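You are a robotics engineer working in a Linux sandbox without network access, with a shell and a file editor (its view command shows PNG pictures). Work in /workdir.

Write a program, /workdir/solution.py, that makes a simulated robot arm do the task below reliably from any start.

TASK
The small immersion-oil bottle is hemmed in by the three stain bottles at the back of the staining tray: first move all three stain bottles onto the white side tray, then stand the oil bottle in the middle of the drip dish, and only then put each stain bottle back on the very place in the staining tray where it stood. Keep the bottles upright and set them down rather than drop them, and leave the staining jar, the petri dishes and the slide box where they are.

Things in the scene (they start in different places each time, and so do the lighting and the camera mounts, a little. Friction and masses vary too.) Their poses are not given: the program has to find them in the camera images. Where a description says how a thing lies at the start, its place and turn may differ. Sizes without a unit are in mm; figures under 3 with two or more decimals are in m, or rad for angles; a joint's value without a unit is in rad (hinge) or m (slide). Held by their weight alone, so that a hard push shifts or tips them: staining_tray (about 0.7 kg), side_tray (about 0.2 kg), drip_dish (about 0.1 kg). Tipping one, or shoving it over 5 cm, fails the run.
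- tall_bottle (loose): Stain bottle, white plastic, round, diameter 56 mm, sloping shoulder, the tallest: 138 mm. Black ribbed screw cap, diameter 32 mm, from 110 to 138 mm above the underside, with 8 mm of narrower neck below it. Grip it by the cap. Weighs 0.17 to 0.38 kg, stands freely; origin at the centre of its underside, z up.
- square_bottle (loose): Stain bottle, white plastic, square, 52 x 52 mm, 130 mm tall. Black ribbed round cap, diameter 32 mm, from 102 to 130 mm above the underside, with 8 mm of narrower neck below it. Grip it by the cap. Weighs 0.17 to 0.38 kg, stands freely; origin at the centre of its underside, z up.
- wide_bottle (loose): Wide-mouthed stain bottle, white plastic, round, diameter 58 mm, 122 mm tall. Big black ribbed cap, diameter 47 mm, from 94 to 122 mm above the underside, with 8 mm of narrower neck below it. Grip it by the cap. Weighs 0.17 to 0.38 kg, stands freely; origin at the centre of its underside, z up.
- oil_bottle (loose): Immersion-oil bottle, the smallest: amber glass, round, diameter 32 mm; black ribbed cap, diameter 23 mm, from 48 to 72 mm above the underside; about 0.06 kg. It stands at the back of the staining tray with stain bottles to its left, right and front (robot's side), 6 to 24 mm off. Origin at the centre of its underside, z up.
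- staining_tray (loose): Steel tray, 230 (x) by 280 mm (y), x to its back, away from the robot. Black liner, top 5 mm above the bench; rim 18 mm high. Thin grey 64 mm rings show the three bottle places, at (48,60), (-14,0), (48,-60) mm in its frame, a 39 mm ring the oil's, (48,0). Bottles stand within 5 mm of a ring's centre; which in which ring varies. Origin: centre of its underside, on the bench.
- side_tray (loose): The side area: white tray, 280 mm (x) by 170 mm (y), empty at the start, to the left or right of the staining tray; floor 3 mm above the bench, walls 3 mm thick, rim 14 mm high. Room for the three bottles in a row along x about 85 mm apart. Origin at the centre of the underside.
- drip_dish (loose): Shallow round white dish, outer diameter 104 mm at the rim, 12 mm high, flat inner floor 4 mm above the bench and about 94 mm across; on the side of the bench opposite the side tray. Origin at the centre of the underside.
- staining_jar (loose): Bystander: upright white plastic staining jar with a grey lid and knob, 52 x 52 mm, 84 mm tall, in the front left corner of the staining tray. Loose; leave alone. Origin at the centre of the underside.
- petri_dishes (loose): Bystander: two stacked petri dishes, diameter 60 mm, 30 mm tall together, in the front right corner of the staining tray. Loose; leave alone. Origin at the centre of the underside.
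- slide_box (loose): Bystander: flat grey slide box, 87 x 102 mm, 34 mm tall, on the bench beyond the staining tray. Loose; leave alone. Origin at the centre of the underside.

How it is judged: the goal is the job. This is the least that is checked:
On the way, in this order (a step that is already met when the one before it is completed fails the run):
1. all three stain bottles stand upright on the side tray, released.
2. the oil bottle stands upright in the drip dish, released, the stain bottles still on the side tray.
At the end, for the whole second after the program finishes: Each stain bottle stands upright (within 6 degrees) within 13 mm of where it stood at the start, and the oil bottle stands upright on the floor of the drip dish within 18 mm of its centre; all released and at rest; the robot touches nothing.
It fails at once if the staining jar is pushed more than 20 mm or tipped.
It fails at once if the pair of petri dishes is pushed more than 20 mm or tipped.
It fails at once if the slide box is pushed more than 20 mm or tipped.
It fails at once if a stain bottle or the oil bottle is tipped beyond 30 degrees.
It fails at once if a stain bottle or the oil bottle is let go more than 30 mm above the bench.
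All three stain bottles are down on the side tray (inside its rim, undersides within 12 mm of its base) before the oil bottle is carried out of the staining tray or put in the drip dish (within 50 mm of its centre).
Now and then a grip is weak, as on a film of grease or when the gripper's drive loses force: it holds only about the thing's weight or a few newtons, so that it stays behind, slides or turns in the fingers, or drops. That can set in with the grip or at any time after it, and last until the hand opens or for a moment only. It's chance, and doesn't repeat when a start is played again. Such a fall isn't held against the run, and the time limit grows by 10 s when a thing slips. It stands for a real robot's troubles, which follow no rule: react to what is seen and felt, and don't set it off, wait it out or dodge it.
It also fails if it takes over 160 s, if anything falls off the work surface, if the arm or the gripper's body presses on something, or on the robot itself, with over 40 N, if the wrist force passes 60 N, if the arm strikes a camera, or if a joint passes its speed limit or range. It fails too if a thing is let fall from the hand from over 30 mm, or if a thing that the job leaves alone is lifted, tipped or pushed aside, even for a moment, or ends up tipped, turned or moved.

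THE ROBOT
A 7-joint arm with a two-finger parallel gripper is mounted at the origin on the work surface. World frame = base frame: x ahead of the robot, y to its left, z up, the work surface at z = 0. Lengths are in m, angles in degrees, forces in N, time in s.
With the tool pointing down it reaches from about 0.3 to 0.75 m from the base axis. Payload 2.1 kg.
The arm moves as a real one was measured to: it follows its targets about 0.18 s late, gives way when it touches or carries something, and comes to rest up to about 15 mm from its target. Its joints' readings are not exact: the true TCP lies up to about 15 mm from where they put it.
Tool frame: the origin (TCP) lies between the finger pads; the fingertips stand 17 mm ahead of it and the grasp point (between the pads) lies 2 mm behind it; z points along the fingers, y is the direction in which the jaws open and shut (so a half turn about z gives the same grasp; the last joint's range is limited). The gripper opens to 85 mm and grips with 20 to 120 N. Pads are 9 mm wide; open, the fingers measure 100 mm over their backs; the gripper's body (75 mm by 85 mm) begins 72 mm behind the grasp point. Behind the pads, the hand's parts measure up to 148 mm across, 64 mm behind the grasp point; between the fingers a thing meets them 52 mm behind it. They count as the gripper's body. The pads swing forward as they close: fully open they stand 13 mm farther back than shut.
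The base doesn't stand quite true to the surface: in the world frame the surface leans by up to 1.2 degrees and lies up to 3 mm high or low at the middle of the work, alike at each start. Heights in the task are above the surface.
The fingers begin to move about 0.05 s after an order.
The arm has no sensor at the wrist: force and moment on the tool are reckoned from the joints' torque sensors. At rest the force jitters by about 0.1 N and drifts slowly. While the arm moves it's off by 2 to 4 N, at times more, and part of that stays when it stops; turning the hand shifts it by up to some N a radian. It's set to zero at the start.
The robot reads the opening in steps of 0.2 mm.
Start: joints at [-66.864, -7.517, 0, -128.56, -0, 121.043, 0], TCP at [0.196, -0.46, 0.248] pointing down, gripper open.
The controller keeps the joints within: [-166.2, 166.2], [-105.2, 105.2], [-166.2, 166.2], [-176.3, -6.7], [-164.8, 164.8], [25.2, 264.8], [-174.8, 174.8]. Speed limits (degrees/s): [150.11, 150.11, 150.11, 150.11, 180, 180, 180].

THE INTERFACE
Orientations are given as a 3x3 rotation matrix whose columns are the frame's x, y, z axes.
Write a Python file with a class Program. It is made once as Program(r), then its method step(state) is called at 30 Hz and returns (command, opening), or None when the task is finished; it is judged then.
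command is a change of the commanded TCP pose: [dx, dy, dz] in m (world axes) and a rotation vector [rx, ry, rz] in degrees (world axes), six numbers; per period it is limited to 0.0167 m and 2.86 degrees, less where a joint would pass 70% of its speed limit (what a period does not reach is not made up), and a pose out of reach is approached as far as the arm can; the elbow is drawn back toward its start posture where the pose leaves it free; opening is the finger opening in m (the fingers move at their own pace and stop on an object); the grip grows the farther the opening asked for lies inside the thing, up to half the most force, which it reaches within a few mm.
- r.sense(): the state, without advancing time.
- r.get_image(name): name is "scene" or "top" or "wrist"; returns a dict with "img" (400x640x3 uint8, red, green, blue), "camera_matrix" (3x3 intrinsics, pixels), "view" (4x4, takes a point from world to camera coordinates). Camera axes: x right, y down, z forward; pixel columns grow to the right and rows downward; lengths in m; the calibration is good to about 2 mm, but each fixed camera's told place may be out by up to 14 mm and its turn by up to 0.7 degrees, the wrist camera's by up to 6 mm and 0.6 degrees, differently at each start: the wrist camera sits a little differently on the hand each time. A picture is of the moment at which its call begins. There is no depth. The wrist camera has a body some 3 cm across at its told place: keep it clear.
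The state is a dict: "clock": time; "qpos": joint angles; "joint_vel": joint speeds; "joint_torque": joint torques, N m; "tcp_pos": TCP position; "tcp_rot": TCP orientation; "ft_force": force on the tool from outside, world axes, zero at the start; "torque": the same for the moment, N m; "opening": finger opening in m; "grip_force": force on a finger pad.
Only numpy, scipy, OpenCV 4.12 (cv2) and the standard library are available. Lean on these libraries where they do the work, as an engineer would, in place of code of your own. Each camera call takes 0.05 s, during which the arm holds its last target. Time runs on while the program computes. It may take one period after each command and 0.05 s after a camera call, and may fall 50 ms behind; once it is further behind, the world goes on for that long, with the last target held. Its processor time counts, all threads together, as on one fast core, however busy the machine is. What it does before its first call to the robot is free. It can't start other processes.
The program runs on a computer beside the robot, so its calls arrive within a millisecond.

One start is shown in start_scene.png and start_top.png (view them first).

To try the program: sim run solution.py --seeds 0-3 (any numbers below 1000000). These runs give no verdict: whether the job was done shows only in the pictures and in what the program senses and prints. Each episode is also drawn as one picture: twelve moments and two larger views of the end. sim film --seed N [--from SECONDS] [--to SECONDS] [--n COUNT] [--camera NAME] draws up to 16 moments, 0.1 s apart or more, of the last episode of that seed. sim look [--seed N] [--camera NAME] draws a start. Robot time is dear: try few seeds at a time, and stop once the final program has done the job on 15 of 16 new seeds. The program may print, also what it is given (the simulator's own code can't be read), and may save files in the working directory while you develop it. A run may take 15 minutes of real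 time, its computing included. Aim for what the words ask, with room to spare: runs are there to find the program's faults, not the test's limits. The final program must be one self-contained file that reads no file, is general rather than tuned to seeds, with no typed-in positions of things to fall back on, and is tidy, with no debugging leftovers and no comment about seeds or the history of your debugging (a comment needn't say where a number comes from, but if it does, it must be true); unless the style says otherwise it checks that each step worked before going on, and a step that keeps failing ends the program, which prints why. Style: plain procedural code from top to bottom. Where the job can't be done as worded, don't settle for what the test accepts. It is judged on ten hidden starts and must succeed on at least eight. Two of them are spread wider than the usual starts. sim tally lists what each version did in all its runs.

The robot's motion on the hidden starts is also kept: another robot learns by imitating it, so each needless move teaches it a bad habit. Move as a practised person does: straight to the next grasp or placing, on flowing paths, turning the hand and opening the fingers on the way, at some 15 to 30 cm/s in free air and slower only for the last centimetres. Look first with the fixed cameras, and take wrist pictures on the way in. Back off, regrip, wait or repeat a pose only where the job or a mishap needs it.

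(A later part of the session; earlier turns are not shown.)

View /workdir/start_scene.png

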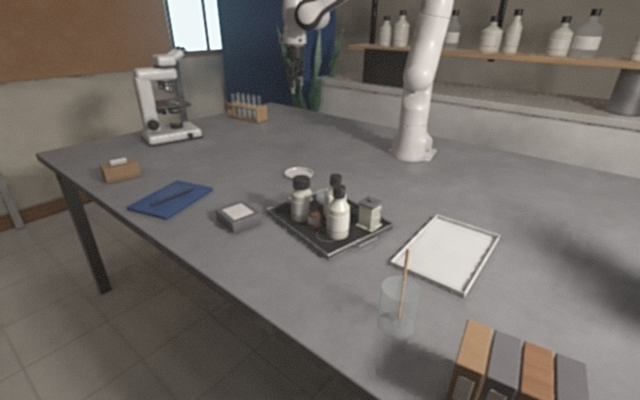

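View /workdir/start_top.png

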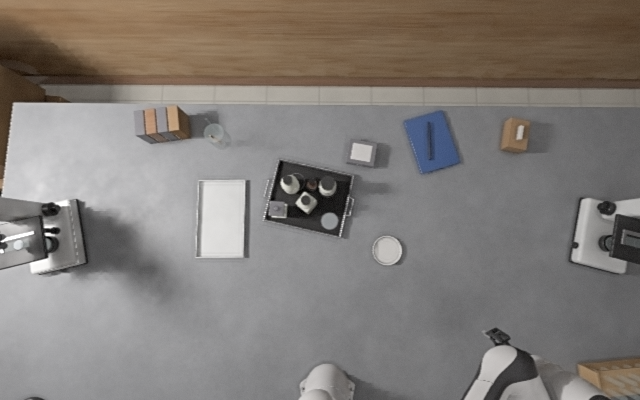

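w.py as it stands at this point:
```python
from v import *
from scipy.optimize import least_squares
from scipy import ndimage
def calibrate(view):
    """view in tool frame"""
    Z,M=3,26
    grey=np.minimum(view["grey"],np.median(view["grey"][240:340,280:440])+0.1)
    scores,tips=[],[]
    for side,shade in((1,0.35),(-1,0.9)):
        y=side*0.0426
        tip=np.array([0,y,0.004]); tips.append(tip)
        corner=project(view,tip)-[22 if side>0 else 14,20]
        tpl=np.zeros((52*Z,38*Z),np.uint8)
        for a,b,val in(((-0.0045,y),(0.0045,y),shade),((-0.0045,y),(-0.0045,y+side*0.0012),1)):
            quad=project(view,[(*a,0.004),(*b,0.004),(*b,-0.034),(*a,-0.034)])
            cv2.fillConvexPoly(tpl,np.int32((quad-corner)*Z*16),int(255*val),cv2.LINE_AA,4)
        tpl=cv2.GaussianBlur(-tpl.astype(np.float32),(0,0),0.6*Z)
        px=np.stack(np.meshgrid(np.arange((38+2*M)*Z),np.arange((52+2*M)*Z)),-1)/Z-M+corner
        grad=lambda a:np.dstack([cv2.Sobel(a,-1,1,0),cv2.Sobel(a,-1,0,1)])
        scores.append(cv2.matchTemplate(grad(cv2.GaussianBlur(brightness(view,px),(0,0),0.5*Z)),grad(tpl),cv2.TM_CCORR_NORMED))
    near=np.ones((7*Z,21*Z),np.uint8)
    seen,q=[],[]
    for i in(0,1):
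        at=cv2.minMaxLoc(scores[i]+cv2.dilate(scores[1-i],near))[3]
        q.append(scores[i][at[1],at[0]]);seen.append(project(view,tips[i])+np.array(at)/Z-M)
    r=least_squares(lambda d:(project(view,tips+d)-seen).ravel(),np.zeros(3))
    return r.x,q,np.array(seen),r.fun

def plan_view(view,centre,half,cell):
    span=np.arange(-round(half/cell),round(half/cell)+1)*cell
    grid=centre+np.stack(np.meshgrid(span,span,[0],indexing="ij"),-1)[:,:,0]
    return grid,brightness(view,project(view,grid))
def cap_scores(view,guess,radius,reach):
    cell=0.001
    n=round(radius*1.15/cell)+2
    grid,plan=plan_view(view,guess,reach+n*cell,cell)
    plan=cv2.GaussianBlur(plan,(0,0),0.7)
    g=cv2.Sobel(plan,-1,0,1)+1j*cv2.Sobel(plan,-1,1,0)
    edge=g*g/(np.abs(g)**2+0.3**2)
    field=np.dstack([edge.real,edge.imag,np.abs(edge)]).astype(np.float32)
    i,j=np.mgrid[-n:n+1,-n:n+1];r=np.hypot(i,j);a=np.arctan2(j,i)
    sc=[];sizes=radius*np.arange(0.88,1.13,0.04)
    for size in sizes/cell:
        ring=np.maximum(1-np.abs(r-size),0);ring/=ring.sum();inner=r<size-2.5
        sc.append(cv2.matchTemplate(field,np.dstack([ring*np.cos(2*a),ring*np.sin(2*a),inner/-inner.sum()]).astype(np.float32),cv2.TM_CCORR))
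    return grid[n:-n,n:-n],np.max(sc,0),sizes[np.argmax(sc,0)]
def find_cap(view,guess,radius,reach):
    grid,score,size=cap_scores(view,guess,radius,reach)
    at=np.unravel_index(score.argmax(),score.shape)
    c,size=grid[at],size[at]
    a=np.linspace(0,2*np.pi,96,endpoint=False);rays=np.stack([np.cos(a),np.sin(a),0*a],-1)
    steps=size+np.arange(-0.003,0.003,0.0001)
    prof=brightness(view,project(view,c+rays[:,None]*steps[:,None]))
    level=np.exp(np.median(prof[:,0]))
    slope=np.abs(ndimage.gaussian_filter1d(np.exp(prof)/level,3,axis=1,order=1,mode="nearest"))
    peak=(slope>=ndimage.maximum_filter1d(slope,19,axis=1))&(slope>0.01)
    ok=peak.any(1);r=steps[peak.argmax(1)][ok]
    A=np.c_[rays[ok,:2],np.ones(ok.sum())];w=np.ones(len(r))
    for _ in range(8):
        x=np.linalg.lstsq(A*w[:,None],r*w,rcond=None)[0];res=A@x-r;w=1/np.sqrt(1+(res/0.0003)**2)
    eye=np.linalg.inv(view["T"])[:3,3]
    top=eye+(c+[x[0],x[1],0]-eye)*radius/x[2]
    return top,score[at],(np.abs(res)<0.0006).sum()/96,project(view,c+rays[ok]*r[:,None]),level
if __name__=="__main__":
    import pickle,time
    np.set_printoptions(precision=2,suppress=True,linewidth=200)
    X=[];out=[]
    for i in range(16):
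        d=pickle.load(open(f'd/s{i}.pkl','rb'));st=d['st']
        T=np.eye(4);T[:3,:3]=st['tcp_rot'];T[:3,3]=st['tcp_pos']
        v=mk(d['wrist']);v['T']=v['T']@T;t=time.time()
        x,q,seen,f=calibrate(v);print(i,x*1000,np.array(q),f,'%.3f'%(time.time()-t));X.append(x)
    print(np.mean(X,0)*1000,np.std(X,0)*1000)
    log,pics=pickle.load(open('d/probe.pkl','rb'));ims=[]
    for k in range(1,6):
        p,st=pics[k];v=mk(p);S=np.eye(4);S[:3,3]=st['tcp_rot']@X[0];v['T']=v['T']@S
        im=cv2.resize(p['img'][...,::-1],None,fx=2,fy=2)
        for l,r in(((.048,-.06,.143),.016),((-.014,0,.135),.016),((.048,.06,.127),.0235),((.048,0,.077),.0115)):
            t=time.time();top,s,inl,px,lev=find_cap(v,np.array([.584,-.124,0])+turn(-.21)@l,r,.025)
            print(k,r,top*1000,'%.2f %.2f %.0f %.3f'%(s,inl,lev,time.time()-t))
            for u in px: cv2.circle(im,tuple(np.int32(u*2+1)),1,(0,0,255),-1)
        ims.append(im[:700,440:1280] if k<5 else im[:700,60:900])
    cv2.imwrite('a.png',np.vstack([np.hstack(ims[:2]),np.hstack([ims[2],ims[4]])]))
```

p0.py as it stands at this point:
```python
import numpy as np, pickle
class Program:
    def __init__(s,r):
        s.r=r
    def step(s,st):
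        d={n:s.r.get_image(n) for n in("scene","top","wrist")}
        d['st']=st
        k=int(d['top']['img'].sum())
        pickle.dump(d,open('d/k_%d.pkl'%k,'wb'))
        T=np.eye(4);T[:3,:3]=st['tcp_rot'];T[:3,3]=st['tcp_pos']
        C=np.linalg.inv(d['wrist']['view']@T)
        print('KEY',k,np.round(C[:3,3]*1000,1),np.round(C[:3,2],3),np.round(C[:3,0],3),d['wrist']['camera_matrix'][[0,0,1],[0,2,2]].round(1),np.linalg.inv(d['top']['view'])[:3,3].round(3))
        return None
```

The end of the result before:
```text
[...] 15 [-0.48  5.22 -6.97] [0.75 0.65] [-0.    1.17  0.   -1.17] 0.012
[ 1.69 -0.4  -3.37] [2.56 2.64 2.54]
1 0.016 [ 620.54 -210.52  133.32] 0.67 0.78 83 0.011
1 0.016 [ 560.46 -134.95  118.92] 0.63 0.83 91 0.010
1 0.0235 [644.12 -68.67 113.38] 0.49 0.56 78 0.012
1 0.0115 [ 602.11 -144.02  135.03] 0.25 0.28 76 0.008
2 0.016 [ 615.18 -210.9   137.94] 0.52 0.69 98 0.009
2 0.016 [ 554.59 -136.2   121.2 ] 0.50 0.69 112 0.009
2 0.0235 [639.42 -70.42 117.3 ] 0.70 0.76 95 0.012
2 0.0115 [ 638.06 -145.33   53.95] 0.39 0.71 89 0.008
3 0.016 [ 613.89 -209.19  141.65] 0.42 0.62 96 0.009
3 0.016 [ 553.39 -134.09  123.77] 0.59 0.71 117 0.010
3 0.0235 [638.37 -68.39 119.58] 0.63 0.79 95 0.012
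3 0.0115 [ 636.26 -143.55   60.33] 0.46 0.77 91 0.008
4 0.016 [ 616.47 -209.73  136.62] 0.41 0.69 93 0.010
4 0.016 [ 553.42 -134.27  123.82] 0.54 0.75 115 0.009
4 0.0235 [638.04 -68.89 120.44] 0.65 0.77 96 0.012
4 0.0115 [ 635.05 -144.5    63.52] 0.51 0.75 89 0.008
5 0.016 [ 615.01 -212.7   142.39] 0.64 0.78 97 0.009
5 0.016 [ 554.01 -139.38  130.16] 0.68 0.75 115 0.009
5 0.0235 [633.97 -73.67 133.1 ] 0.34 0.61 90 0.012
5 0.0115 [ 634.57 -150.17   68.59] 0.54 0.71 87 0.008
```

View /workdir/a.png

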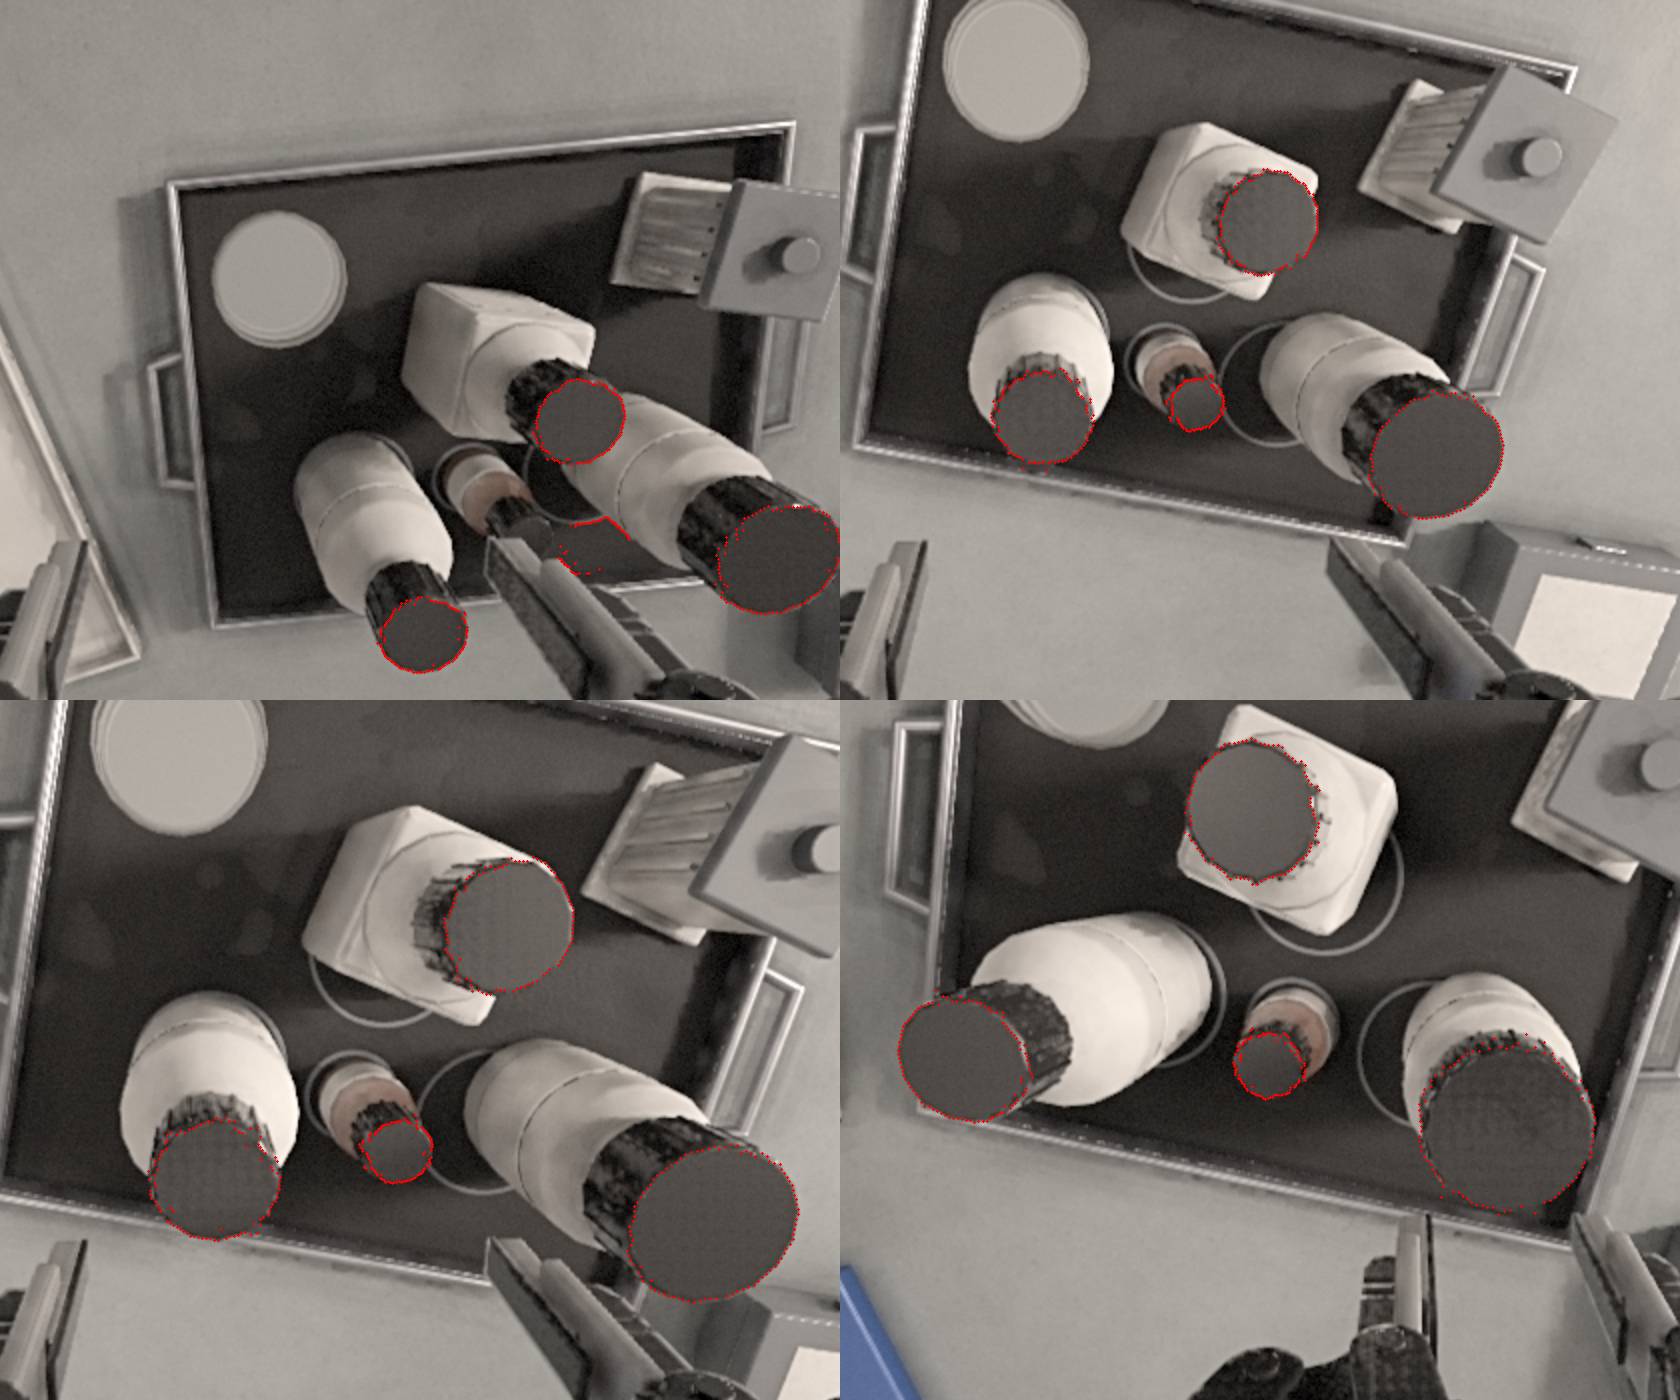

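```bash
cd /workdir; sed -i 's/def calibrate(view):/def calibrate(view,op=0.0852,tz=0.004):/; s/y=side\*0.0426/y=side*op\/2/; s/0,y,0.004/0,y,tz/; s/(\*a,0.004),(\*b,0.004)/(*a,tz),(*b,tz)/; s/0\.0045/0.0038/g' w.py; cat > t2.py <<'E'
from w import *
import pickle
np.set_printoptions(precision=2,suppress=True,linewidth=200)
log,pics=pickle.load(open('d/probe.pkl','rb'))
def tv(p,st):
    T=np.eye(4);T[:3,:3]=st['tcp_rot'];T[:3,3]=st['tcp_pos'];v=mk(p);v['T']=v['T']@T;return v
X=[calibrate(tv(d['wrist'],d['st'])) for d in [pickle.load(open(f'd/s{i}.pkl','rb')) for i in range(16)]]
print(np.mean([x[0] for x in X],0)*1000,np.min([x[1] for x in X],0),np.array([x[3][1] for x in X]))
for k,op,tz in((0,.0852,.004),(3,.085,.004),(8,.085,.004),(4,.06,.012),(5,.032,.016)):
    x,q,s,f=calibrate(tv(*pics[k]),op,tz);print(op,x*1000,q,s.ravel())
for l,r in(((.048,-.06,.143),.016),((-.014,0,.135),.016),((.048,.06,.127),.0235),((.048,0,.077),.0115)):
    E=[];U=[];D=[]
    for k in range(1+(r<.012),6):
        p,st=pics[k];v=mk(p);S=np.eye(4);S[:3,3]=st['tcp_rot']@X[0][0];v['T']=v['T']@S
        top=find_cap(v,np.array([.584,-.124,0])+turn(-.21)@l,r,.025)[0];e=np.linalg.inv(v['T'])[:3,3]
        E.append(e);D.append(np.linalg.norm(top-e));U.append((top-e)/D[-1])
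    P=[np.eye(3)-np.outer(u,u) for u in U];x=np.linalg.solve(sum(P),sum(p@e for p,e in zip(P,E)))
    print(x*1000,np.array([np.linalg.norm(p@(x-e))*1000 for p,e in zip(P,E)]),np.array([np.linalg.norm(x-e)/d for e,d in zip(E,D)]))
ims=[cv2.resize(pics[k][0]['img'][240:340,230:500,::-1],None,fx=5,fy=5,interpolation=cv2.INTER_CUBIC) for k in (5,6)]
cv2.imwrite('b.png',np.vstack(ims))
E
python3 t2.py
```

View /workdir/b.png

```text
[ 0.98 -0.39 -3.31] [0.75 0.69] [-0.17  0.83  1.17  0.17 -0.17  0.83  0.17  0.33  1.67  0.67  0.67  0.84  0.67  0.83  0.17  1.  ]
0.0852 [ 3.65 -2.48 -3.5 ] [np.float32(0.7609405), np.float32(0.8104789)] [264.18 279.13 463.85 278.87]
0.085 [ 3.51 -2.76 -3.47] [np.float32(0.6552082), np.float32(0.5776381)] [265.08 277.8  464.3  279.54]
0.085 [ 3.86 -2.54 -2.96] [np.float32(0.7028409), np.float32(0.8077469)] [264.75 279.13 463.3  278.54]
0.06 [ 3.18 -2.6  -4.21] [np.float32(0.5617154), np.float32(0.5099488)] [294.95 269.47 430.19 270.86]
0.032 [ 2.52 -2.37 -6.18] [np.float32(0.63494134), np.float32(0.36060873)] [325.93 265.07 397.36 268.43]
[ 614.24 -210.45  143.7 ] [1.38 0.6  1.37 0.95 1.37] [0.96 0.98 0.97 0.96 0.99]
[ 554.16 -138.76  133.14] [1.51 0.84 1.31 1.26 0.8 ] [0.95 0.97 0.95 0.96 0.99]
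[637.19 -72.94 124.06] [2.06 0.97 1.49 1.39 0.93] [0.96 0.98 0.97 0.98 1.04]
[ 631.63 -148.24   76.73] [1.24 0.89 0.96 1.41] [0.93 0.94 0.95 0.97]
```

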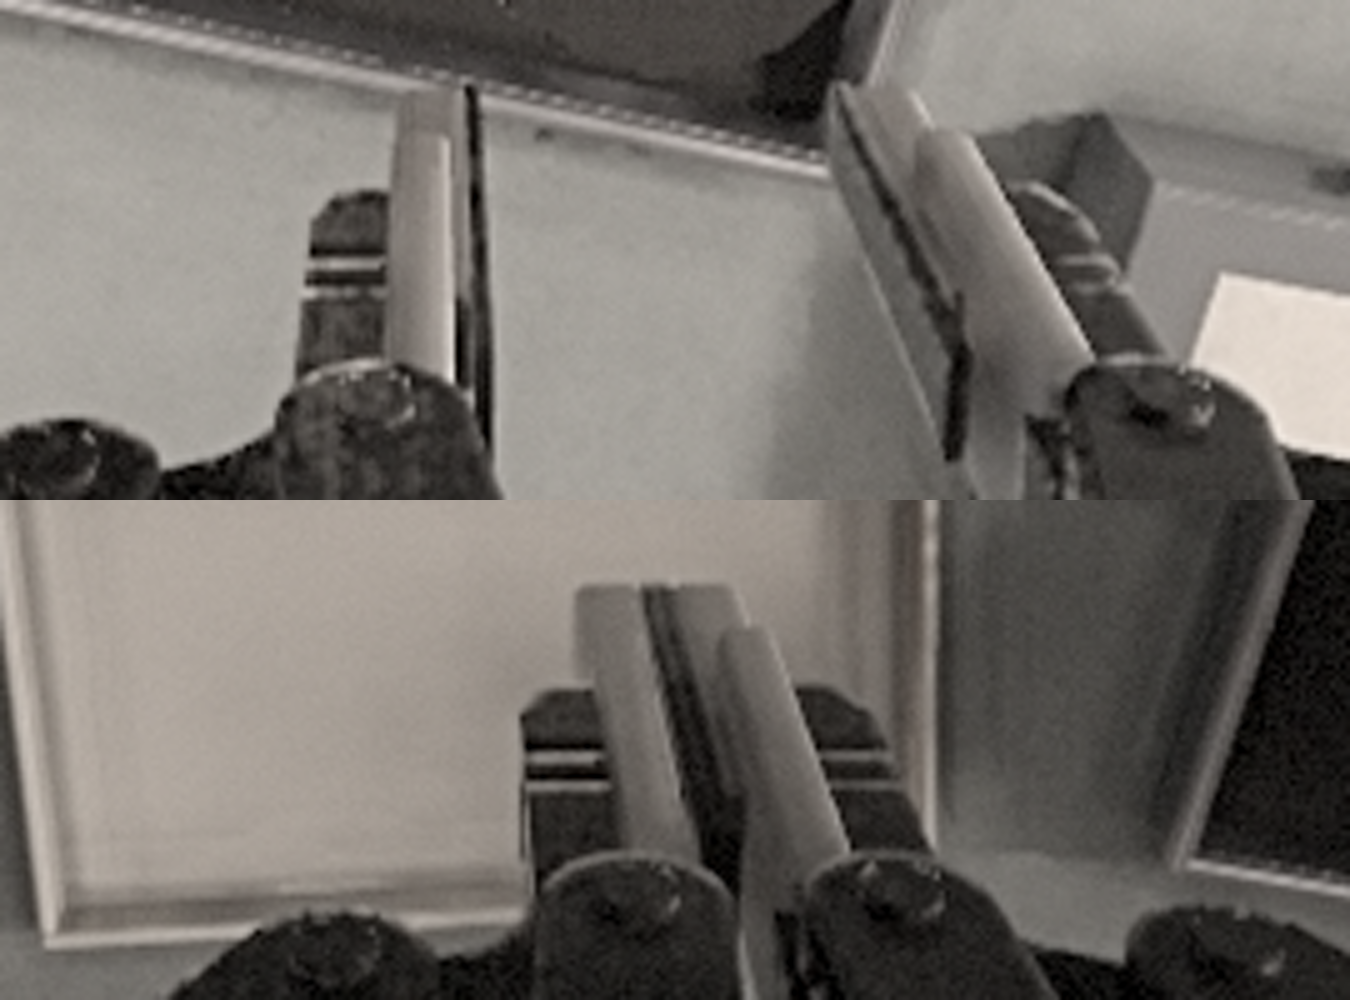

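```bash
cd /workdir; cat > solution.py <<'E'
"""Clear the stain bottles, stand the oil bottle in the drip dish, put the stain bottles back.

The top camera gives the layout; the wrist camera, calibrated on the fingertips, refines it on
the way in. Functions that move the arm are generators yielding one command per period.
Lengths are in m, angles in rad. A pose is the TCP position followed by a rotation vector
that is zero with the hand pointing down and the jaws along world y.
"""
from types import SimpleNamespace

import cv2
import numpy as np
from scipy import ndimage
from scipy.optimize import least_squares
from scipy.spatial.transform import Rotation

cv2.setNumThreads(1)

UP = np.array([0.0, 0.0, 1.0])
FLAT = np.array([1.0, 1.0, 0.0])
HAND_DOWN = np.diag([1.0, -1.0, -1.0])

# Per bottle: height, footprint radius, cap radius, depth of the TCP below the cap's top.
BOTTLES = {
    "tall": dict(height=0.138, radius=0.028, cap=0.0160, depth=0.013),
    "square": dict(height=0.130, radius=0.036, cap=0.0160, depth=0.013),
    "wide": dict(height=0.122, radius=0.029, cap=0.0235, depth=0.014),
    "oil": dict(height=0.072, radius=0.016, cap=0.0115, depth=0.006),
}
TRAY_SIZE = np.array([0.230, 0.280])
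RINGS = np.array([[0.048, 0.060, 0.0], [-0.014, 0.0, 0.0], [0.048, -0.060, 0.0]])
OIL_RING = np.array([0.048, 0.0, 0.0])
LINER = 0.005
SIDE_SIZE = np.array([0.280, 0.170])
SLOT_PITCH = 0.085
DISH_RADIUS = 0.052
RIB = 0.0007            # a cap's ribs stand out this far round its flat top

FREE_SPEED = 0.30
CARRY_SPEED = 0.24
TOUCH_SPEED = 0.035
ACCELERATION = 0.7
LAGS = np.linspace(0.10, 0.28, 7)   # the arm's answer to a target, as a spread of delays
CARRY_HEIGHT = 0.030    # of a bottle's underside above the floors; clears the rims
SIDE_GAP = 0.014        # kept between a carried bottle and what it passes
JAW_ROOM = 0.030        # opening beyond a cap's diameter
ATTEMPTS = 4


class Halt(Exception):
    """The job cannot go on."""


# ---------------------------------------------------------------- geometry and pictures

def norm(vectors):
    return np.linalg.norm(vectors, axis=-1)


def turn(yaw):
    return Rotation.from_rotvec(yaw * UP).as_matrix()


def level_grid(centre, half, cell):
    """A square of points on the level plane through centre."""
    span = np.arange(-round(half / cell), round(half / cell) + 1) * cell
    return centre + np.stack(np.meshgrid(span, span, [0.0], indexing="ij"), -1)[:, :, 0]


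def outside(place, points):
    """Signed distance of points from the rim of a tray or dish."""
    local = ((points - place.centre) @ turn(place.yaw))[..., :2]
    if place.size is None:
        return norm(local) - DISH_RADIUS
    return (np.abs(local) - place.size / 2).max(-1)


def picture(robot, camera):
    shot = robot.get_image(camera)
    grey = np.log(cv2.cvtColor(shot["img"], cv2.COLOR_RGB2GRAY).astype(np.float32) + 20)
    mount = np.linalg.inv(shot["view"])
    return SimpleNamespace(grey=grey, lens=shot["camera_matrix"], axes=mount[:3, :3], eye=mount[:3, 3])


def wrist_picture(arm):
    """A wrist picture with the mount corrected, and the hand's pose at that moment."""
    state = arm.robot.sense()
    view = picture(arm.robot, "wrist")
    view.tcp, view.hand = state["tcp_pos"], state["tcp_rot"]
    view.eye = view.eye + view.hand @ arm.mount_error
    arm.state = arm.robot.sense()
    return view


def project(view, points):
    seen = (np.asarray(points) - view.eye) @ view.axes
    return (seen / seen[..., 2:]) @ view.lens[:2].T


def brightness(view, pixels):
    pixels = pixels.astype(np.float32)
    return cv2.remap(view.grey, pixels[..., 0], pixels[..., 1], cv2.INTER_LINEAR,
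                     borderMode=cv2.BORDER_REPLICATE)


def gradient(image):
    return np.dstack([cv2.Sobel(image, -1, 0, 1), cv2.Sobel(image, -1, 1, 0)])


def at_height(view, point, z):
    """Where the line of sight through point meets the level z."""
    return view.eye + (point - view.eye) * (z - view.eye[2]) / (point[2] - view.eye[2])


# ---------------------------------------------------------------- perception

def survey(view):
    """Find the staining tray, the side tray and the dish in the top picture by their outlines."""
    cell = 0.004
    grid = level_grid(np.array([0.55, 0.0, 0.012]), 0.70, cell)[70:-70]
    plan = brightness(view, project(view, grid))
    bench = np.median(plan)
    patch = level_grid(np.zeros(3), 0.21, cell)
    reachable = (grid[..., 0] > 0.2) & (norm(grid) < 0.88)

    def contrast(image, size, yaw, part=True):
        rim = outside(SimpleNamespace(centre=0, yaw=yaw, size=size), patch)
        inner, outer = (rim > -0.022) & (rim < -0.004) & part, (rim > 0) & (rim < 0.016) & part
        return cv2.filter2D(image, -1, np.float32(inner / inner.sum() - outer / outer.sum()))

    def best(name, scores, yaws, size, floor):
        k, i, j = np.unravel_index(scores.argmax(), scores.shape)
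        if scores[k, i, j] < 0.04:
            raise Halt(f"the {name} is not in the top picture")
        return SimpleNamespace(name=name, centre=grid[i, j] * FLAT + floor * UP, yaw=yaws[k],
                               size=size, sighted=False, touched=False)

    yaws = np.radians(np.arange(-42, 43, 1.5))
    dark = -np.minimum(plan, bench)
    scores = np.array([contrast(dark, TRAY_SIZE - 0.004, yaw) for yaw in yaws])
    tray = best("staining tray", scores * reachable, yaws, TRAY_SIZE, LINER)

    light = np.float32(np.where(outside(tray, grid) < 0.005, bench, np.maximum(plan, bench - 0.1)))
    free = reachable & (outside(tray, grid) > 0.04)
    scores = np.array([contrast(light, SIDE_SIZE, yaw) for yaw in yaws])
    side = best("side tray", scores * free, yaws, SIDE_SIZE, 0.003)

    # The dish has to stand out all the way round, so its weakest sectors count.
    sector = np.arctan2(patch[..., 1], patch[..., 0]) // (np.pi / 4) % 8
    scores = np.sort([contrast(light, None, 0.0, sector == k) for k in range(8)], axis=0)
    opposite = (grid[..., 1] - tray.centre[1]) * (side.centre[1] - tray.centre[1]) < 0
    scores = scores[:3].mean(0, keepdims=True) * free * opposite
    return tray, side, best("drip dish", scores, [0.0], None, 0.004)


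def calibrate_wrist(view):
    """The wrist camera's offset from its told place (tool frame), from the wide-open pads."""
    zoom, reach, width, height = 3, 28, 38, 52
    half_gap, half_pad, tip, heel, rubber = 0.0429, 0.0038, 0.004, -0.034, 0.0012
    window = np.stack(np.meshgrid(np.arange((width + 2 * reach) * zoom),
                                  np.arange((height + 2 * reach) * zoom)), -1) / zoom - reach

    def pixels(points):
        return project(view, view.tcp + np.asarray(points) @ view.hand.T)

    tips = np.array([[0, half_gap, tip], [0, -half_gap, tip]])
    scores = []
    for y, corner in zip(tips[:, 1], pixels(tips) - [[22, 20], [14, 20]]):
        seen = np.minimum(brightness(view, window + corner), np.median(view.grey[240:340, 280:440]) + 0.1)
        seen = gradient(cv2.GaussianBlur(seen, (0, 0), 0.5 * zoom))
        matches = []
        for face_shade in (70, 230):    # the pad's edge is always dark, its face may shine
            drawn = np.zeros((height * zoom, width * zoom), np.uint8)
            for far, shade in (((half_pad, y), face_shade), ((-half_pad, y + np.sign(y) * rubber), 255)):
                quad = pixels([(-half_pad, y, tip), (*far, tip), (*far, heel), (-half_pad, y, heel)])
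                cv2.fillConvexPoly(drawn, np.int32((quad - corner) * zoom * 16), shade, cv2.LINE_AA, 4)
            drawn = gradient(cv2.GaussianBlur(-np.float32(drawn), (0, 0), 0.6 * zoom))
            matches.append(cv2.matchTemplate(seen, drawn, cv2.TM_CCORR_NORMED))
        scores.append(np.max(matches, axis=0))

    found = []
    for own, other, told in zip(scores, scores[::-1], pixels(tips)):
        _, score, _, at = cv2.minMaxLoc(own + cv2.dilate(other, np.ones((9 * zoom, 23 * zoom), np.uint8)))
        if score < 0.7:
            raise Halt("the fingertips are not in the wrist picture")
        found.append(told + np.array(at) / zoom - reach)
    return least_squares(lambda error: (pixels(tips - error) - found).ravel(), np.zeros(3)).x


def cap_scores(view, guess, cap, reach):
    """How much each point near guess looks like the middle of a plain disc of about a cap's size."""
    cell = 0.001
    n = round(1.15 * cap / cell) + 2
    grid = level_grid(guess, reach + n * cell, cell)
    slope = gradient(cv2.GaussianBlur(brightness(view, project(view, grid)), (0, 0), 0.7)) @ [1, 1j]
    edge = slope ** 2 / (np.abs(slope) ** 2 + 0.09)     # doubled angle: either polarity counts
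    field = np.float32(np.dstack([edge.real, edge.imag, np.abs(edge)]))
    i, j = np.mgrid[-n:n + 1, -n:n + 1]
    distance, angle = np.hypot(i, j), np.arctan2(j, i)
    sizes = (cap - RIB) * np.linspace(0.895, 1.105, 7)
    scores = []
    for size in sizes / cell:
        ring, inner = np.maximum(1 - np.abs(distance - size), 0), distance < size - 2.5
        ring /= ring.sum()
        disc = np.dstack([ring * np.cos(2 * angle), ring * np.sin(2 * angle), inner / -inner.sum()])
        scores.append(cv2.matchTemplate(field, np.float32(disc), cv2.TM_CCORR))
    return grid[n:-n, n:-n], np.max(scores, axis=0), sizes[np.argmax(scores, axis=0)]


def find_cap(view, guess, cap, reach):
    """The middle of a cap's top near guess, its distance judged by its size; None if unseen."""
    grid, score, size = cap_scores(view, guess, cap, reach)
    at = np.unravel_index(score.argmax(), score.shape)
    angle = np.linspace(0, 2 * np.pi, 96, endpoint=False)
    spokes = np.stack([np.cos(angle), np.sin(angle), 0 * angle], -1)
    radii = size[at] + np.arange(-0.003, 0.003, 0.0001)
    profile = np.exp(brightness(view, project(view, grid[at] + spokes[:, None] * radii[:, None])))
    profile /= np.median(profile[:, 0])
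    slope = np.abs(ndimage.gaussian_filter1d(profile, 3, axis=1, order=1, mode="nearest"))
    edges = (slope >= ndimage.maximum_filter1d(slope, 19, axis=1)) & (slope > 0.01)
    hit = edges.any(1)
    if score[at] < 0.2 or hit.mean() < 0.4:
        return None
    terms, radius = (spokes + UP)[hit], radii[edges.argmax(1)][hit]
    weight = np.ones(len(radius))
    for _ in range(8):
        circle = np.linalg.lstsq(terms * weight[:, None], radius * weight, rcond=None)[0]
        miss = terms @ circle - radius
        weight = 1 / np.hypot(1, miss / 0.0003)
    if np.sum(np.abs(miss) < 0.0006) < 0.38 * len(angle):
        return None
    return view.eye + (grid[at] + circle * FLAT - view.eye) * (cap - RIB) / circle[2]


def expect(bottle, top, doubt):
    """Start the estimate of a cap's top afresh; doubt is the uncertainty of its height."""
    bottle.top = top
    bottle.weight = np.diag(1 / np.array([0.03, 0.03, doubt]) ** 2)
    bottle.evidence = bottle.weight @ top


def sight_cap(view, bottle, reach=0.012):
    """Refine a standing bottle's top: the height from all views so far, the place from this one."""
    seen = find_cap(view, bottle.top, bottle.cap, reach)
    if seen is None:
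        return False
    distance = norm(seen - view.eye)
    along_ray = np.outer(seen - view.eye, seen - view.eye) / distance ** 2
    weight = (np.eye(3) - along_ray) / (0.006 * distance) ** 2 + along_ray / (0.03 * distance) ** 2
    bottle.weight = bottle.weight + weight
    bottle.evidence = bottle.evidence + weight @ seen
    bottle.top = at_height(view, seen, np.linalg.solve(bottle.weight, bottle.evidence)[2])
    return True


def name_bottle(bottle, name):
    vars(bottle).update(BOTTLES[name], name=name)


def sight_group(view, bench):
    """Match the pattern of the three stain caps, which also tells where the wide one stands."""
    slack = np.ones((15, 15), np.uint8)
    narrow, wide = ([cv2.dilate(cap_scores(view, bottle.top, BOTTLES[name]["cap"], 0.042)[1], slack)
                     for bottle in bench.stains] for name in ("tall", "wide"))
    totals = np.array([cv2.blur(sum(narrow) - narrow[k] + wide[k], (9, 9)) for k in range(3)])
    k, i, j = np.unravel_index(totals.argmax(), totals.shape)
    if totals[k, i, j] < 0.9:
        return
    name_bottle(bench.stains[k], "wide")
    shift = level_grid(np.zeros(3), 0.042, 0.001)[i, j]
    for place in bench.places:
        place.centre = place.centre + shift
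    for bottle in bench.bottles:
        expect(bottle, bottle.top * FLAT + shift + (LINER + bottle.height) * UP, 0.012)
        sight_cap(view, bottle)
    bench.tray.sighted = True


def note_homes(bench):
    """Tell the tall bottle from the square one, and note where everything stood."""
    lower, higher = sorted((b for b in bench.stains if b.name != "wide"), key=lambda b: b.top[2])
    name_bottle(lower, "square")
    name_bottle(higher, "tall")
    for bottle in bench.stains:
        bottle.home = foot(bottle)
    centre = np.mean([b.home for b in bench.stains], axis=0) - turn(bench.tray.yaw) @ RINGS.mean(0)
    shift = centre - bench.tray.centre
    for place in bench.places:
        place.centre = place.centre + shift


def sight_rim(view, place):
    """Correct the place of the side tray or the dish by the outer edge of its white rim."""
    cell, reach = 0.002, 0.026
    half = (DISH_RADIUS if place.size is None else norm(place.size) / 2) + 0.01
    grid = level_grid(place.centre + 0.009 * UP, half + reach, cell)
    pixels = project(view, grid)
    in_view = np.all((pixels > 3) & (pixels < [636, 330]), axis=-1)
    slope = gradient(brightness(view, pixels))
    slope *= (in_view / np.hypot(norm(slope), 0.5))[..., None]
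    n = round(reach / cell)
    rim = np.float32(outside(place, grid[n:-n, n:-n]) / cell)
    outline = -gradient(np.tanh(rim))
    scores = cv2.matchTemplate(slope, outline, cv2.TM_CCORR) / norm(outline).sum()
    at = np.unravel_index(scores.argmax(), scores.shape)
    if scores[at] > 0.12:
        place.centre = place.centre + level_grid(np.zeros(3), reach, cell)[at]
        place.sighted = True


def cap_in_hand(view, bottle, seat):
    """How far a held cap has slid along the fingers from seat (tool frame); None if unseen."""
    seen = find_cap(view, view.tcp + view.hand @ (seat + 0.006 * UP), bottle.cap, 0.010)
    if seen is None:
        return None
    eye, ray = (view.eye - view.tcp) @ view.hand, (seen - view.eye) @ view.hand
    return eye[2] + ray[2] * (seat[0] - eye[0]) / ray[0] - seat[2]


# ---------------------------------------------------------------- paths

def foot(bottle):
    return bottle.top - bottle.height * UP


def mileage(path):
    return np.r_[0, np.cumsum(norm(np.diff(path, axis=0)))]


def rounded(corners, blend):
    """A dense path through corners, rounded off over about the length blend."""
    corners = np.asarray(corners)
    run = mileage(corners)
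    marks = np.linspace(0, run[-1], int(run[-1] / 0.001) + 3)
    path = np.stack([np.interp(marks, run, axis) for axis in corners.T], -1)
    pad = int(4 * blend / 0.001) + 1
    path = np.pad(path, ((pad, pad), (0, 0)), "reflect", reflect_type="odd")
    return ndimage.gaussian_filter1d(path, blend / 0.001, axis=0)[pad:-pad]


def obstacles(bench, carried):
    """Middle, radius and height of all that a carried bottle has to miss."""
    tray, (half_x, half_y) = bench.tray, TRAY_SIZE / 2
    zones = [((0.04 - half_x, half_y - 0.04, 0), 0.040, 0.084),     # the jar's corner
             ((0.04 - half_x, 0.04 - half_y, 0), 0.040, 0.030),     # the petri dishes' corner
             ((half_x + 0.30, 0, 0), 0.29, 0.034)]                  # the slide box's part of the bench
    return ([(tray.centre + turn(tray.yaw) @ local, radius, height) for local, radius, height in zones]
            + [(b.top, b.radius, b.height) for b in bench.bottles if b is not carried])


def carry_route(bench, bottle, start, goal):
    """The underside's way from above start to above goal: a short curve that can stay low."""
    angle = np.arange(16) * np.pi / 8 + np.arctan2(*(goal - start)[1::-1])
    compass = np.stack([np.cos(angle), np.sin(angle), 0 * angle], -1)
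    handles = np.vstack([share * norm(goal - start) * compass for share in (0.2, 0.4, 0.6)])
    u = np.linspace(0, 1, 36)[:, None]
    routes = ((1 - u) ** 3 * start + 3 * u * (1 - u) ** 2 * (start + handles[:, None, None])
              + u ** 3 * goal + 3 * u ** 2 * (1 - u) * (goal + handles[None, :, None])).reshape(-1, len(u), 3)

    def apart(point):
        return np.sqrt((routes[..., 0] - point[0]) ** 2 + (routes[..., 1] - point[1]) ** 2)

    from_start, from_goal = apart(start), apart(goal)
    lift, crowding = np.full(len(routes), CARRY_HEIGHT), 0
    for middle, radius, height in obstacles(bench, bottle):
        gap = apart(middle) - radius - bottle.radius
        # A neighbour may stand close at either end, provided the route draws away from it.
        needed = np.minimum(gap[:, :1] + 0.15 * from_start, gap[:, -1:] + 0.15 * from_goal) - 0.001
        blocked = (gap < np.minimum(needed, SIDE_GAP)).any(1)
        lift[blocked] = np.maximum(lift[blocked], height + 0.02)
        crowding = crowding + np.maximum(2 * SIDE_GAP - gap, 0).mean(1)
    legs = np.diff(routes[..., 0] + 1j * routes[..., 1], axis=1)
    bending = (np.angle(legs[:, 1:] * legs[:, :-1].conj()) ** 2).sum(1)
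    choice = np.argmin(np.abs(legs).sum(1) + 3 * lift + 8 * crowding + 0.05 * bending)
    return routes[choice] + lift[choice] * UP


def hover_height(bench, point):
    """A TCP height at which the fingertips clear everything near point."""
    tops = [b.top[2] for b in bench.bottles if norm((b.top - point) * FLAT) < 0.2]
    return max(tops + [bench.tray.centre[2] + 0.084]) + 0.045


# ---------------------------------------------------------------- arm control

def along(arm, path, speed, end_speed=0.0):
    """Pace a path by the clock, giving for each period the point due and the distance left."""
    run = mileage(path)
    bend = norm(np.gradient(np.gradient(path, run, axis=0), run, axis=0))
    limit = np.minimum(speed ** 2, 1.5 * ACCELERATION / (bend + 1e-6))
    limit[0], limit[-1] = 0, end_speed ** 2
    ramp = 2 * ACCELERATION * run
    limit = np.minimum.accumulate(limit - ramp) + ramp
    limit = np.minimum.accumulate((limit + ramp)[::-1])[::-1] - ramp
    pace = np.sqrt(np.maximum(limit, 1e-8))
    times = np.r_[0, np.cumsum(2 * np.diff(run) / (pace[1:] + pace[:-1]))]
    elapsed, clock = 0.0, arm.state["clock"]
    while elapsed < times[-1]:
        elapsed += np.clip(arm.state["clock"] - clock, 1 / 30, 0.09)
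        clock = arm.state["clock"]
        yield (np.array([np.interp(elapsed, times, axis) for axis in path.T]),
               run[-1] - np.interp(elapsed, times, run))


def drive(arm, point, steer=(1, 1, 1, 1, 1, 1)):
    """One command toward point. On the axes in steer, feedback takes out friction and sag."""
    state = arm.state
    arm.aim = point
    pose = np.r_[point, arm.yaw * UP]
    arm.trail = arm.trail[-20:] + [np.r_[state["clock"], pose]]
    times, *history = np.transpose(arm.trail)
    due = np.array([np.interp(state["clock"] - LAGS, times, axis).mean() for axis in history])
    error = np.clip(due - pose_of(state), -0.012, 0.012) * steer
    arm.trim = np.clip(arm.trim + 0.12 * error, -arm.trim_limit, arm.trim_limit)
    target = pose + arm.trim + 0.7 * error

    move = target[:3] - arm.sent[:3]
    move *= min(1, 0.0165 / (norm(move) + 1e-9))
    facing = Rotation.from_rotvec(arm.sent[3:])
    spin = (Rotation.from_rotvec(target[3:]) * facing.inv()).as_rotvec()
    spin *= min(1, 0.049 / (norm(spin) + 1e-9))
    arm.sent = np.r_[arm.sent[:3] + move, (Rotation.from_rotvec(spin) * facing).as_rotvec()]
    return np.r_[move, np.degrees(spin)], arm.opening


def pose_of(state):
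    return np.r_[state["tcp_pos"], Rotation.from_matrix(state["tcp_rot"] @ HAND_DOWN).as_rotvec()]


def stop_here(arm):
    """Drop the part of the path that the arm has not caught up with."""
    arm.aim = arm.state["tcp_pos"].copy()
    arm.trail = []


# ---------------------------------------------------------------- handling

def reach_for(arm, bench, bottle):
    """Swing over to a bottle and down round its cap, looking on the way. True once in place."""
    def grasp_point():
        return bottle.top - bottle.depth * UP

    first = not bench.tray.sighted
    start, goal, start_yaw = arm.aim, grasp_point(), arm.yaw
    leave = start * FLAT + max(start[2], hover_height(bench, start)) * UP
    arrive = goal * FLAT + (hover_height(bench, goal) + (0.05 if first else 0.015)) * UP
    path = rounded([start, leave, arrive, goal], 0.022)
    length = mileage(path)[-1]
    looks, seen, shift = [0.12, 0.065, 0.02], False, np.zeros(3)
    for point, left in along(arm, path, FREE_SPEED):
        share = min(1, 1.3 * (1 - left / length))
        arm.yaw = start_yaw + share * (bench.side.yaw - start_yaw)
        if not bench.tray.sighted:
            if left < 0.06:
                break
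            if norm((arm.state["tcp_pos"] - bench.oil.top) * FLAT) < 0.12:
                sight_group(wrist_picture(arm), bench)
                looks = [mark for mark in looks if mark < left - 0.02]
        elif looks and left < looks[0]:
            looks.pop(0)
            view = wrist_picture(arm)
            seen = sight_cap(view, bottle) or seen
            for other in bench.bottles:
                if first and other is not bottle:
                    sight_cap(view, other)
            if not seen and len(looks) < 2:
                break
        if bench.tray.sighted and length - left > 0.08:
            arm.opening = 2 * bottle.cap + JAW_ROOM
        shift += 0.3 * (grasp_point() - goal - shift)
        yield drive(arm, point + shift)
    if not seen:
        return False
    for _ in range(30):
        if np.all(np.abs(arm.state["tcp_pos"] - grasp_point()) < [0.0015, 0.002, 0.004]):
            break
        yield drive(arm, grasp_point())
    arm.aim = grasp_point()
    return norm(arm.state["tcp_pos"] - arm.aim) < 0.006


def holding(arm, bottle):
    return abs(arm.state["opening"] - 2 * bottle.cap) < 0.005


def grip(arm, bottle):
    """Close on the cap. True if the fingers stop at its width."""
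    arm.opening = 2 * bottle.cap - 0.014
    for period in range(30):
        before = arm.state["opening"]
        yield drive(arm, arm.aim, steer=not holding(arm, bottle))
        if period > 4 and before - arm.state["opening"] < 0.0005:
            break
    return holding(arm, bottle)


def carry(arm, bench, bottle, place, spot):
    """Carry the held bottle to just above spot, an offset from the middle of place."""
    start, goal = foot(bottle), place.centre + spot
    hang = arm.state["tcp_pos"] - start
    seat = (bottle.top - arm.state["tcp_pos"]) @ arm.state["tcp_rot"]
    above = goal + (0.006 if place.touched else 0.012) * UP
    path = rounded([start, *carry_route(bench, bottle, start, goal), above], 0.009) + hang
    looks = [] if place.sighted else [0.13, 0.06]
    shift, checked = np.zeros(3), -np.inf
    for point, left in along(arm, path, CARRY_SPEED, TOUCH_SPEED):
        if not holding(arm, bottle):
            return False
        look = looks and left < looks[0]
        lifted = norm(arm.state["tcp_pos"] - path[0]) > 0.007
        if look or (lifted and arm.state["clock"] > checked + 0.4):
            view, checked = wrist_picture(arm), arm.state["clock"]
            slid = cap_in_hand(view, bottle, seat)
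            if look:
                looks.pop(0)
                sight_rim(view, place)
        shift += 0.25 * (place.centre + spot - goal - shift)
        yield drive(arm, point + shift)
    return True


def set_down(arm, bottle, unloaded):
    """Lower until the floor pushes back; unloaded is the vertical force with an empty hand."""
    lowest = arm.aim[2] - 0.04
    while arm.aim[2] > lowest and holding(arm, bottle):
        if arm.state["ft_force"][2] > unloaded + 3.5:
            break
        yield drive(arm, arm.aim - TOUCH_SPEED / 30 * UP, steer=(1, 1, 0, 1, 1, 1))
    stop_here(arm)


def let_go(arm, bottle):
    """Open the fingers. True if the bottle is then seen standing between them."""
    arm.opening = 2 * bottle.cap + JAW_ROOM
    for _ in range(30):
        if arm.state["opening"] > 2 * bottle.cap + 0.008:
            break
        yield drive(arm, arm.aim, steer=False)
    expect(bottle, arm.state["tcp_pos"] + bottle.depth * UP, 0.002)
    return sight_cap(wrist_picture(arm), bottle)


def move_bottle(arm, bench, bottle, place, spot):
    for _ in range(ATTEMPTS):
        if not (yield from reach_for(arm, bench, bottle)):
            continue
        if bench.stains[0].home is None:
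            note_homes(bench)
        if not bottle.moved:
            bottle.home, bottle.moved = foot(bottle), True
        unloaded = arm.state["ft_force"][2]
        if not (yield from grip(arm, bottle)):
            raise Halt("grip")
        if not (yield from carry(arm, bench, bottle, place, spot)):
            raise Halt("lost")
        yield from set_down(arm, bottle, unloaded)
        standing = yield from let_go(arm, bottle)
        miss = foot(bottle) - place.centre - spot
        print(f"{arm.state['clock']:.1f} {bottle.name} {place.name} {standing} {np.round(miss * 1000, 1)}")
        if not place.touched:
            place.centre, place.touched = place.centre + miss * UP, True
        return
    raise Halt("reach")


def job(arm):
    tray, side, dish = survey(picture(arm.robot, "top"))
    arm.mount_error = calibrate_wrist(wrist_picture(arm))

    # The stain bottle nearest the side tray goes first; which is which shows on the way in.
    rings = RINGS if side.centre[1] > tray.centre[1] else RINGS[::-1]
    bottles = []
    for ring, name in zip([*rings, OIL_RING], ["square"] * 3 + ["oil"]):
        bottle = SimpleNamespace(home=None, moved=False)
        name_bottle(bottle, name)
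        expect(bottle, tray.centre + turn(tray.yaw) @ ring + bottle.height * UP, 0.012)
        bottles.append(bottle)
    *stains, oil = bottles
    bench = SimpleNamespace(tray=tray, side=side, places=(tray, side, dish),
                            bottles=bottles, stains=stains, oil=oil)
    tray.touched = True

    # The farthest slot is filled first, so that no bottle has to pass another.
    slots = [turn(side.yaw) @ [x, 0, 0] for x in (-SLOT_PITCH, 0, SLOT_PITCH)]
    if norm(side.centre + slots[0] - stains[0].top) < norm(side.centre + slots[2] - stains[0].top):
        slots.reverse()

    for bottle, slot in zip(stains, slots):
        yield from move_bottle(arm, bench, bottle, side, slot)
    yield from move_bottle(arm, bench, oil, dish, np.zeros(3))
    for bottle in reversed(stains):
        yield from move_bottle(arm, bench, bottle, tray, bottle.home - tray.centre)

    for point, _ in along(arm, rounded([arm.aim, arm.aim + 0.08 * UP], 0.01), FREE_SPEED):
        yield drive(arm, point)


class Program:
    def __init__(self, r):
        state = r.sense()
        pose = pose_of(state)
        self.arm = SimpleNamespace(
            robot=r, state=state, mount_error=np.zeros(3), opening=0.085, aim=pose[:3], yaw=pose[5],
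            sent=pose, trail=[], trim=np.zeros(6), trim_limit=np.repeat([0.02, 0.05], 3))
        self.commands = job(self.arm)

    def step(self, state):
        self.arm.state = state
        try:
            return next(self.commands, None)
        except Halt as reason:
            print(f"Stopped: {reason}.")
            return None
E
cat > hook.py <<'E'

import pickle as _pk
_P=Program
_L=dict(log=[],pics=[],ev=[])
class _R:
    def __init__(s,r): s.r=r
    def sense(s): return s.r.sense()
    def get_image(s,n):
        st=s.r.sense(); p=s.r.get_image(n); _L['pics'].append((p,st)); return p
def _wrap(name,fmt):
    f=globals()[name]
    def g(*a,**k):
        o=f(*a,**k); _L['ev'].append((len(_L['pics'])-1,_L['pics'][-1][1]['clock'],name,fmt(a,o))); return o
    globals()[name]=g
_wrap('find_cap',lambda a,o:(a[1].copy(),a[2],a[3],o))
_wrap('sight_cap',lambda a,o:(a[1].name,o,a[1].top*1000))
_wrap('cap_in_hand',lambda a,o:(a[2]*1000,o if o is None else round(o*1000,1)))
_wrap('sight_rim',lambda a,o:(a[1].name,a[1].sighted,a[1].centre*1000,a[1].yaw))
_wrap('sight_group',lambda a,o:[p.centre*1000 for p in a[1].places])
_wrap('note_homes',lambda a,o:[p.centre*1000 for p in a[0].places]+[(b.name,foot(b)*1000) for b in a[0].bottles])
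_wrap('survey',lambda a,o:[(p.centre*1000,round(float(np.degrees(p.yaw)),1)) for p in o])
_wrap('calibrate_wrist',lambda a,o:o*1000)
_wrap('carry_route',lambda a,o:(a[1].name,round(1000*(o[0,2]-a[2][2])),round(1000*mileage(o)[-1]),round(1000*norm(a[2]-a[3]))))
class Program(_P):
    def __init__(s,r): super().__init__(_R(r))
    def step(s,st):
        try: o=super().step(st)
        except Exception:
            import traceback; print(traceback.format_exc()); o=None
        a=s.arm; _L['log'].append((a.state,a.aim.copy(),a.sent.copy(),a.opening,a.yaw))
        if o is None:
            for n in('wrist','top','scene'): a.robot.get_image(n)
            k=int(_L['pics'][0][0]['img'].sum()); _pk.dump(_L,open('d/k_%d.pkl'%k,'wb')); print('KEY',k)
        return o
E
cat > go.sh <<'E'
cat solution.py hook.py > dev.py; sim run dev.py --seeds $1 > o.txt; grep -v KEY o.txt
python3 - <<'F'
import re,os
for s,k in re.findall(r'seed (\d+):(?:(?!seed \d+:).)*?KEY (\d+)',open('o.txt').read(),re.S): os.rename(f'd/k_{k}.pkl',f'd/r{s}.pkl')
F
E
cat > ev.py <<'E'
import pickle,sys,numpy as np
from solution import *
np.set_printoptions(precision=1,suppress=True,linewidth=250)
L=pickle.load(open(f'd/r{sys.argv[1]}.pkl','rb'))
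t0,t1=(float(sys.argv[2]),float(sys.argv[3])) if len(sys.argv)>2 else (0,999)
for k,t,n,x in L['ev']:
    if n!='find_cap' and t0<=t<=t1: print(k,'%.2f'%t,n,x)
if len(sys.argv)>4:
    T=np.array([l[0]['clock'] for l in L['log']]);A=np.array([l[1] for l in L['log']])
    for st,aim,sent,op,yaw in L['log'][::int(sys.argv[4])]:
        t=st['clock']
        if t0<=t<=t1: print('%.2f'%t,st['tcp_pos']*1000,'e',(st['tcp_pos']-[np.interp(t-LAGS,T,a).mean() for a in A.T])*1000,'az %.1f'%(aim[2]*1000),'r',np.degrees(pose_of(st)[3:5]),'F',st['ft_force'],'o %.1f g %.1f'%(st['opening']*1000,st['grip_force']))
E
time bash go.sh 0; python3 ev.py 0
```

```text
seed 0: ran (6.16 s, 0.68 s of it while the program computed)
  peaks (forces smoothed over 0.04 s; joint_speed as a share of its limit): {'wrist_N': 2.31, 'joint_speed': 0.28}
  printed:
    Stopped: grip.
seed 0 drawn, picture: /workdir/pics/film_19_0.png
1 run
0 0.00 survey [(array([ 586., -124.,    5.]), -13.5), (array([ 538., -420.,    3.]), 0.0), (array([602., 288.,   4.]), 0.0)]
1 0.49 calibrate_wrist [-4.2  2.7  2.1]
2 2.38 sight_group [array([ 586., -124.,    5.]), array([ 538., -420.,    3.]), array([602., 288.,   4.])]
3 2.56 sight_cap ('wide', True, array([ 596.1, -214.9,  141.2]))
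3 2.56 sight_cap ('square', True, array([ 553.9, -139.2,  132.9]))
3 2.56 sight_cap ('square', False, array([629.7, -92.9, 135. ]))
3 2.56 sight_cap ('oil', False, array([ 615.7, -151.2,   77. ]))
3 2.56 sight_group [array([ 569., -140.,    5.]), array([ 521., -436.,    3.]), array([585., 272.,   4.])]
4 2.84 sight_cap ('wide', True, array([ 598.4, -215. ,  141.5]))
4 2.84 sight_cap ('square', True, array([ 553.3, -138.6,  132.4]))
4 2.84 sight_cap ('square', True, array([ 609.8, -109.8,  183.5]))
4 2.84 sight_cap ('oil', False, array([ 615.7, -151.2,   77. ]))
5 3.06 sight_cap ('wide', True, array([ 596.3, -216.1,  139.7]))
5 3.06 sight_cap ('square', True, array([ 553.1, -137.7,  132.3]))
5 3.06 sight_cap ('square', True, array([ 604.2, -119.8,  189.6]))
5 3.06 sight_cap ('oil', True, array([ 631.5, -146.8,   72.1]))
5 3.06 note_homes [array([ 558. , -151.5,   23.9]), array([ 510. , -447.5,   21.9]), array([574. , 260.5,  22.9]), ('wide', array([ 596.3, -216.1,   17.7])), ('square', array([ 553.1, -137.7,    2.3])), ('tall', array([ 604.2, -119.8,   51.6])), ('oil', array([ 631.5, -146.8,    0.1]))]

real	0m7.876s
user	0m0.039s
sys	0m0.010s
```

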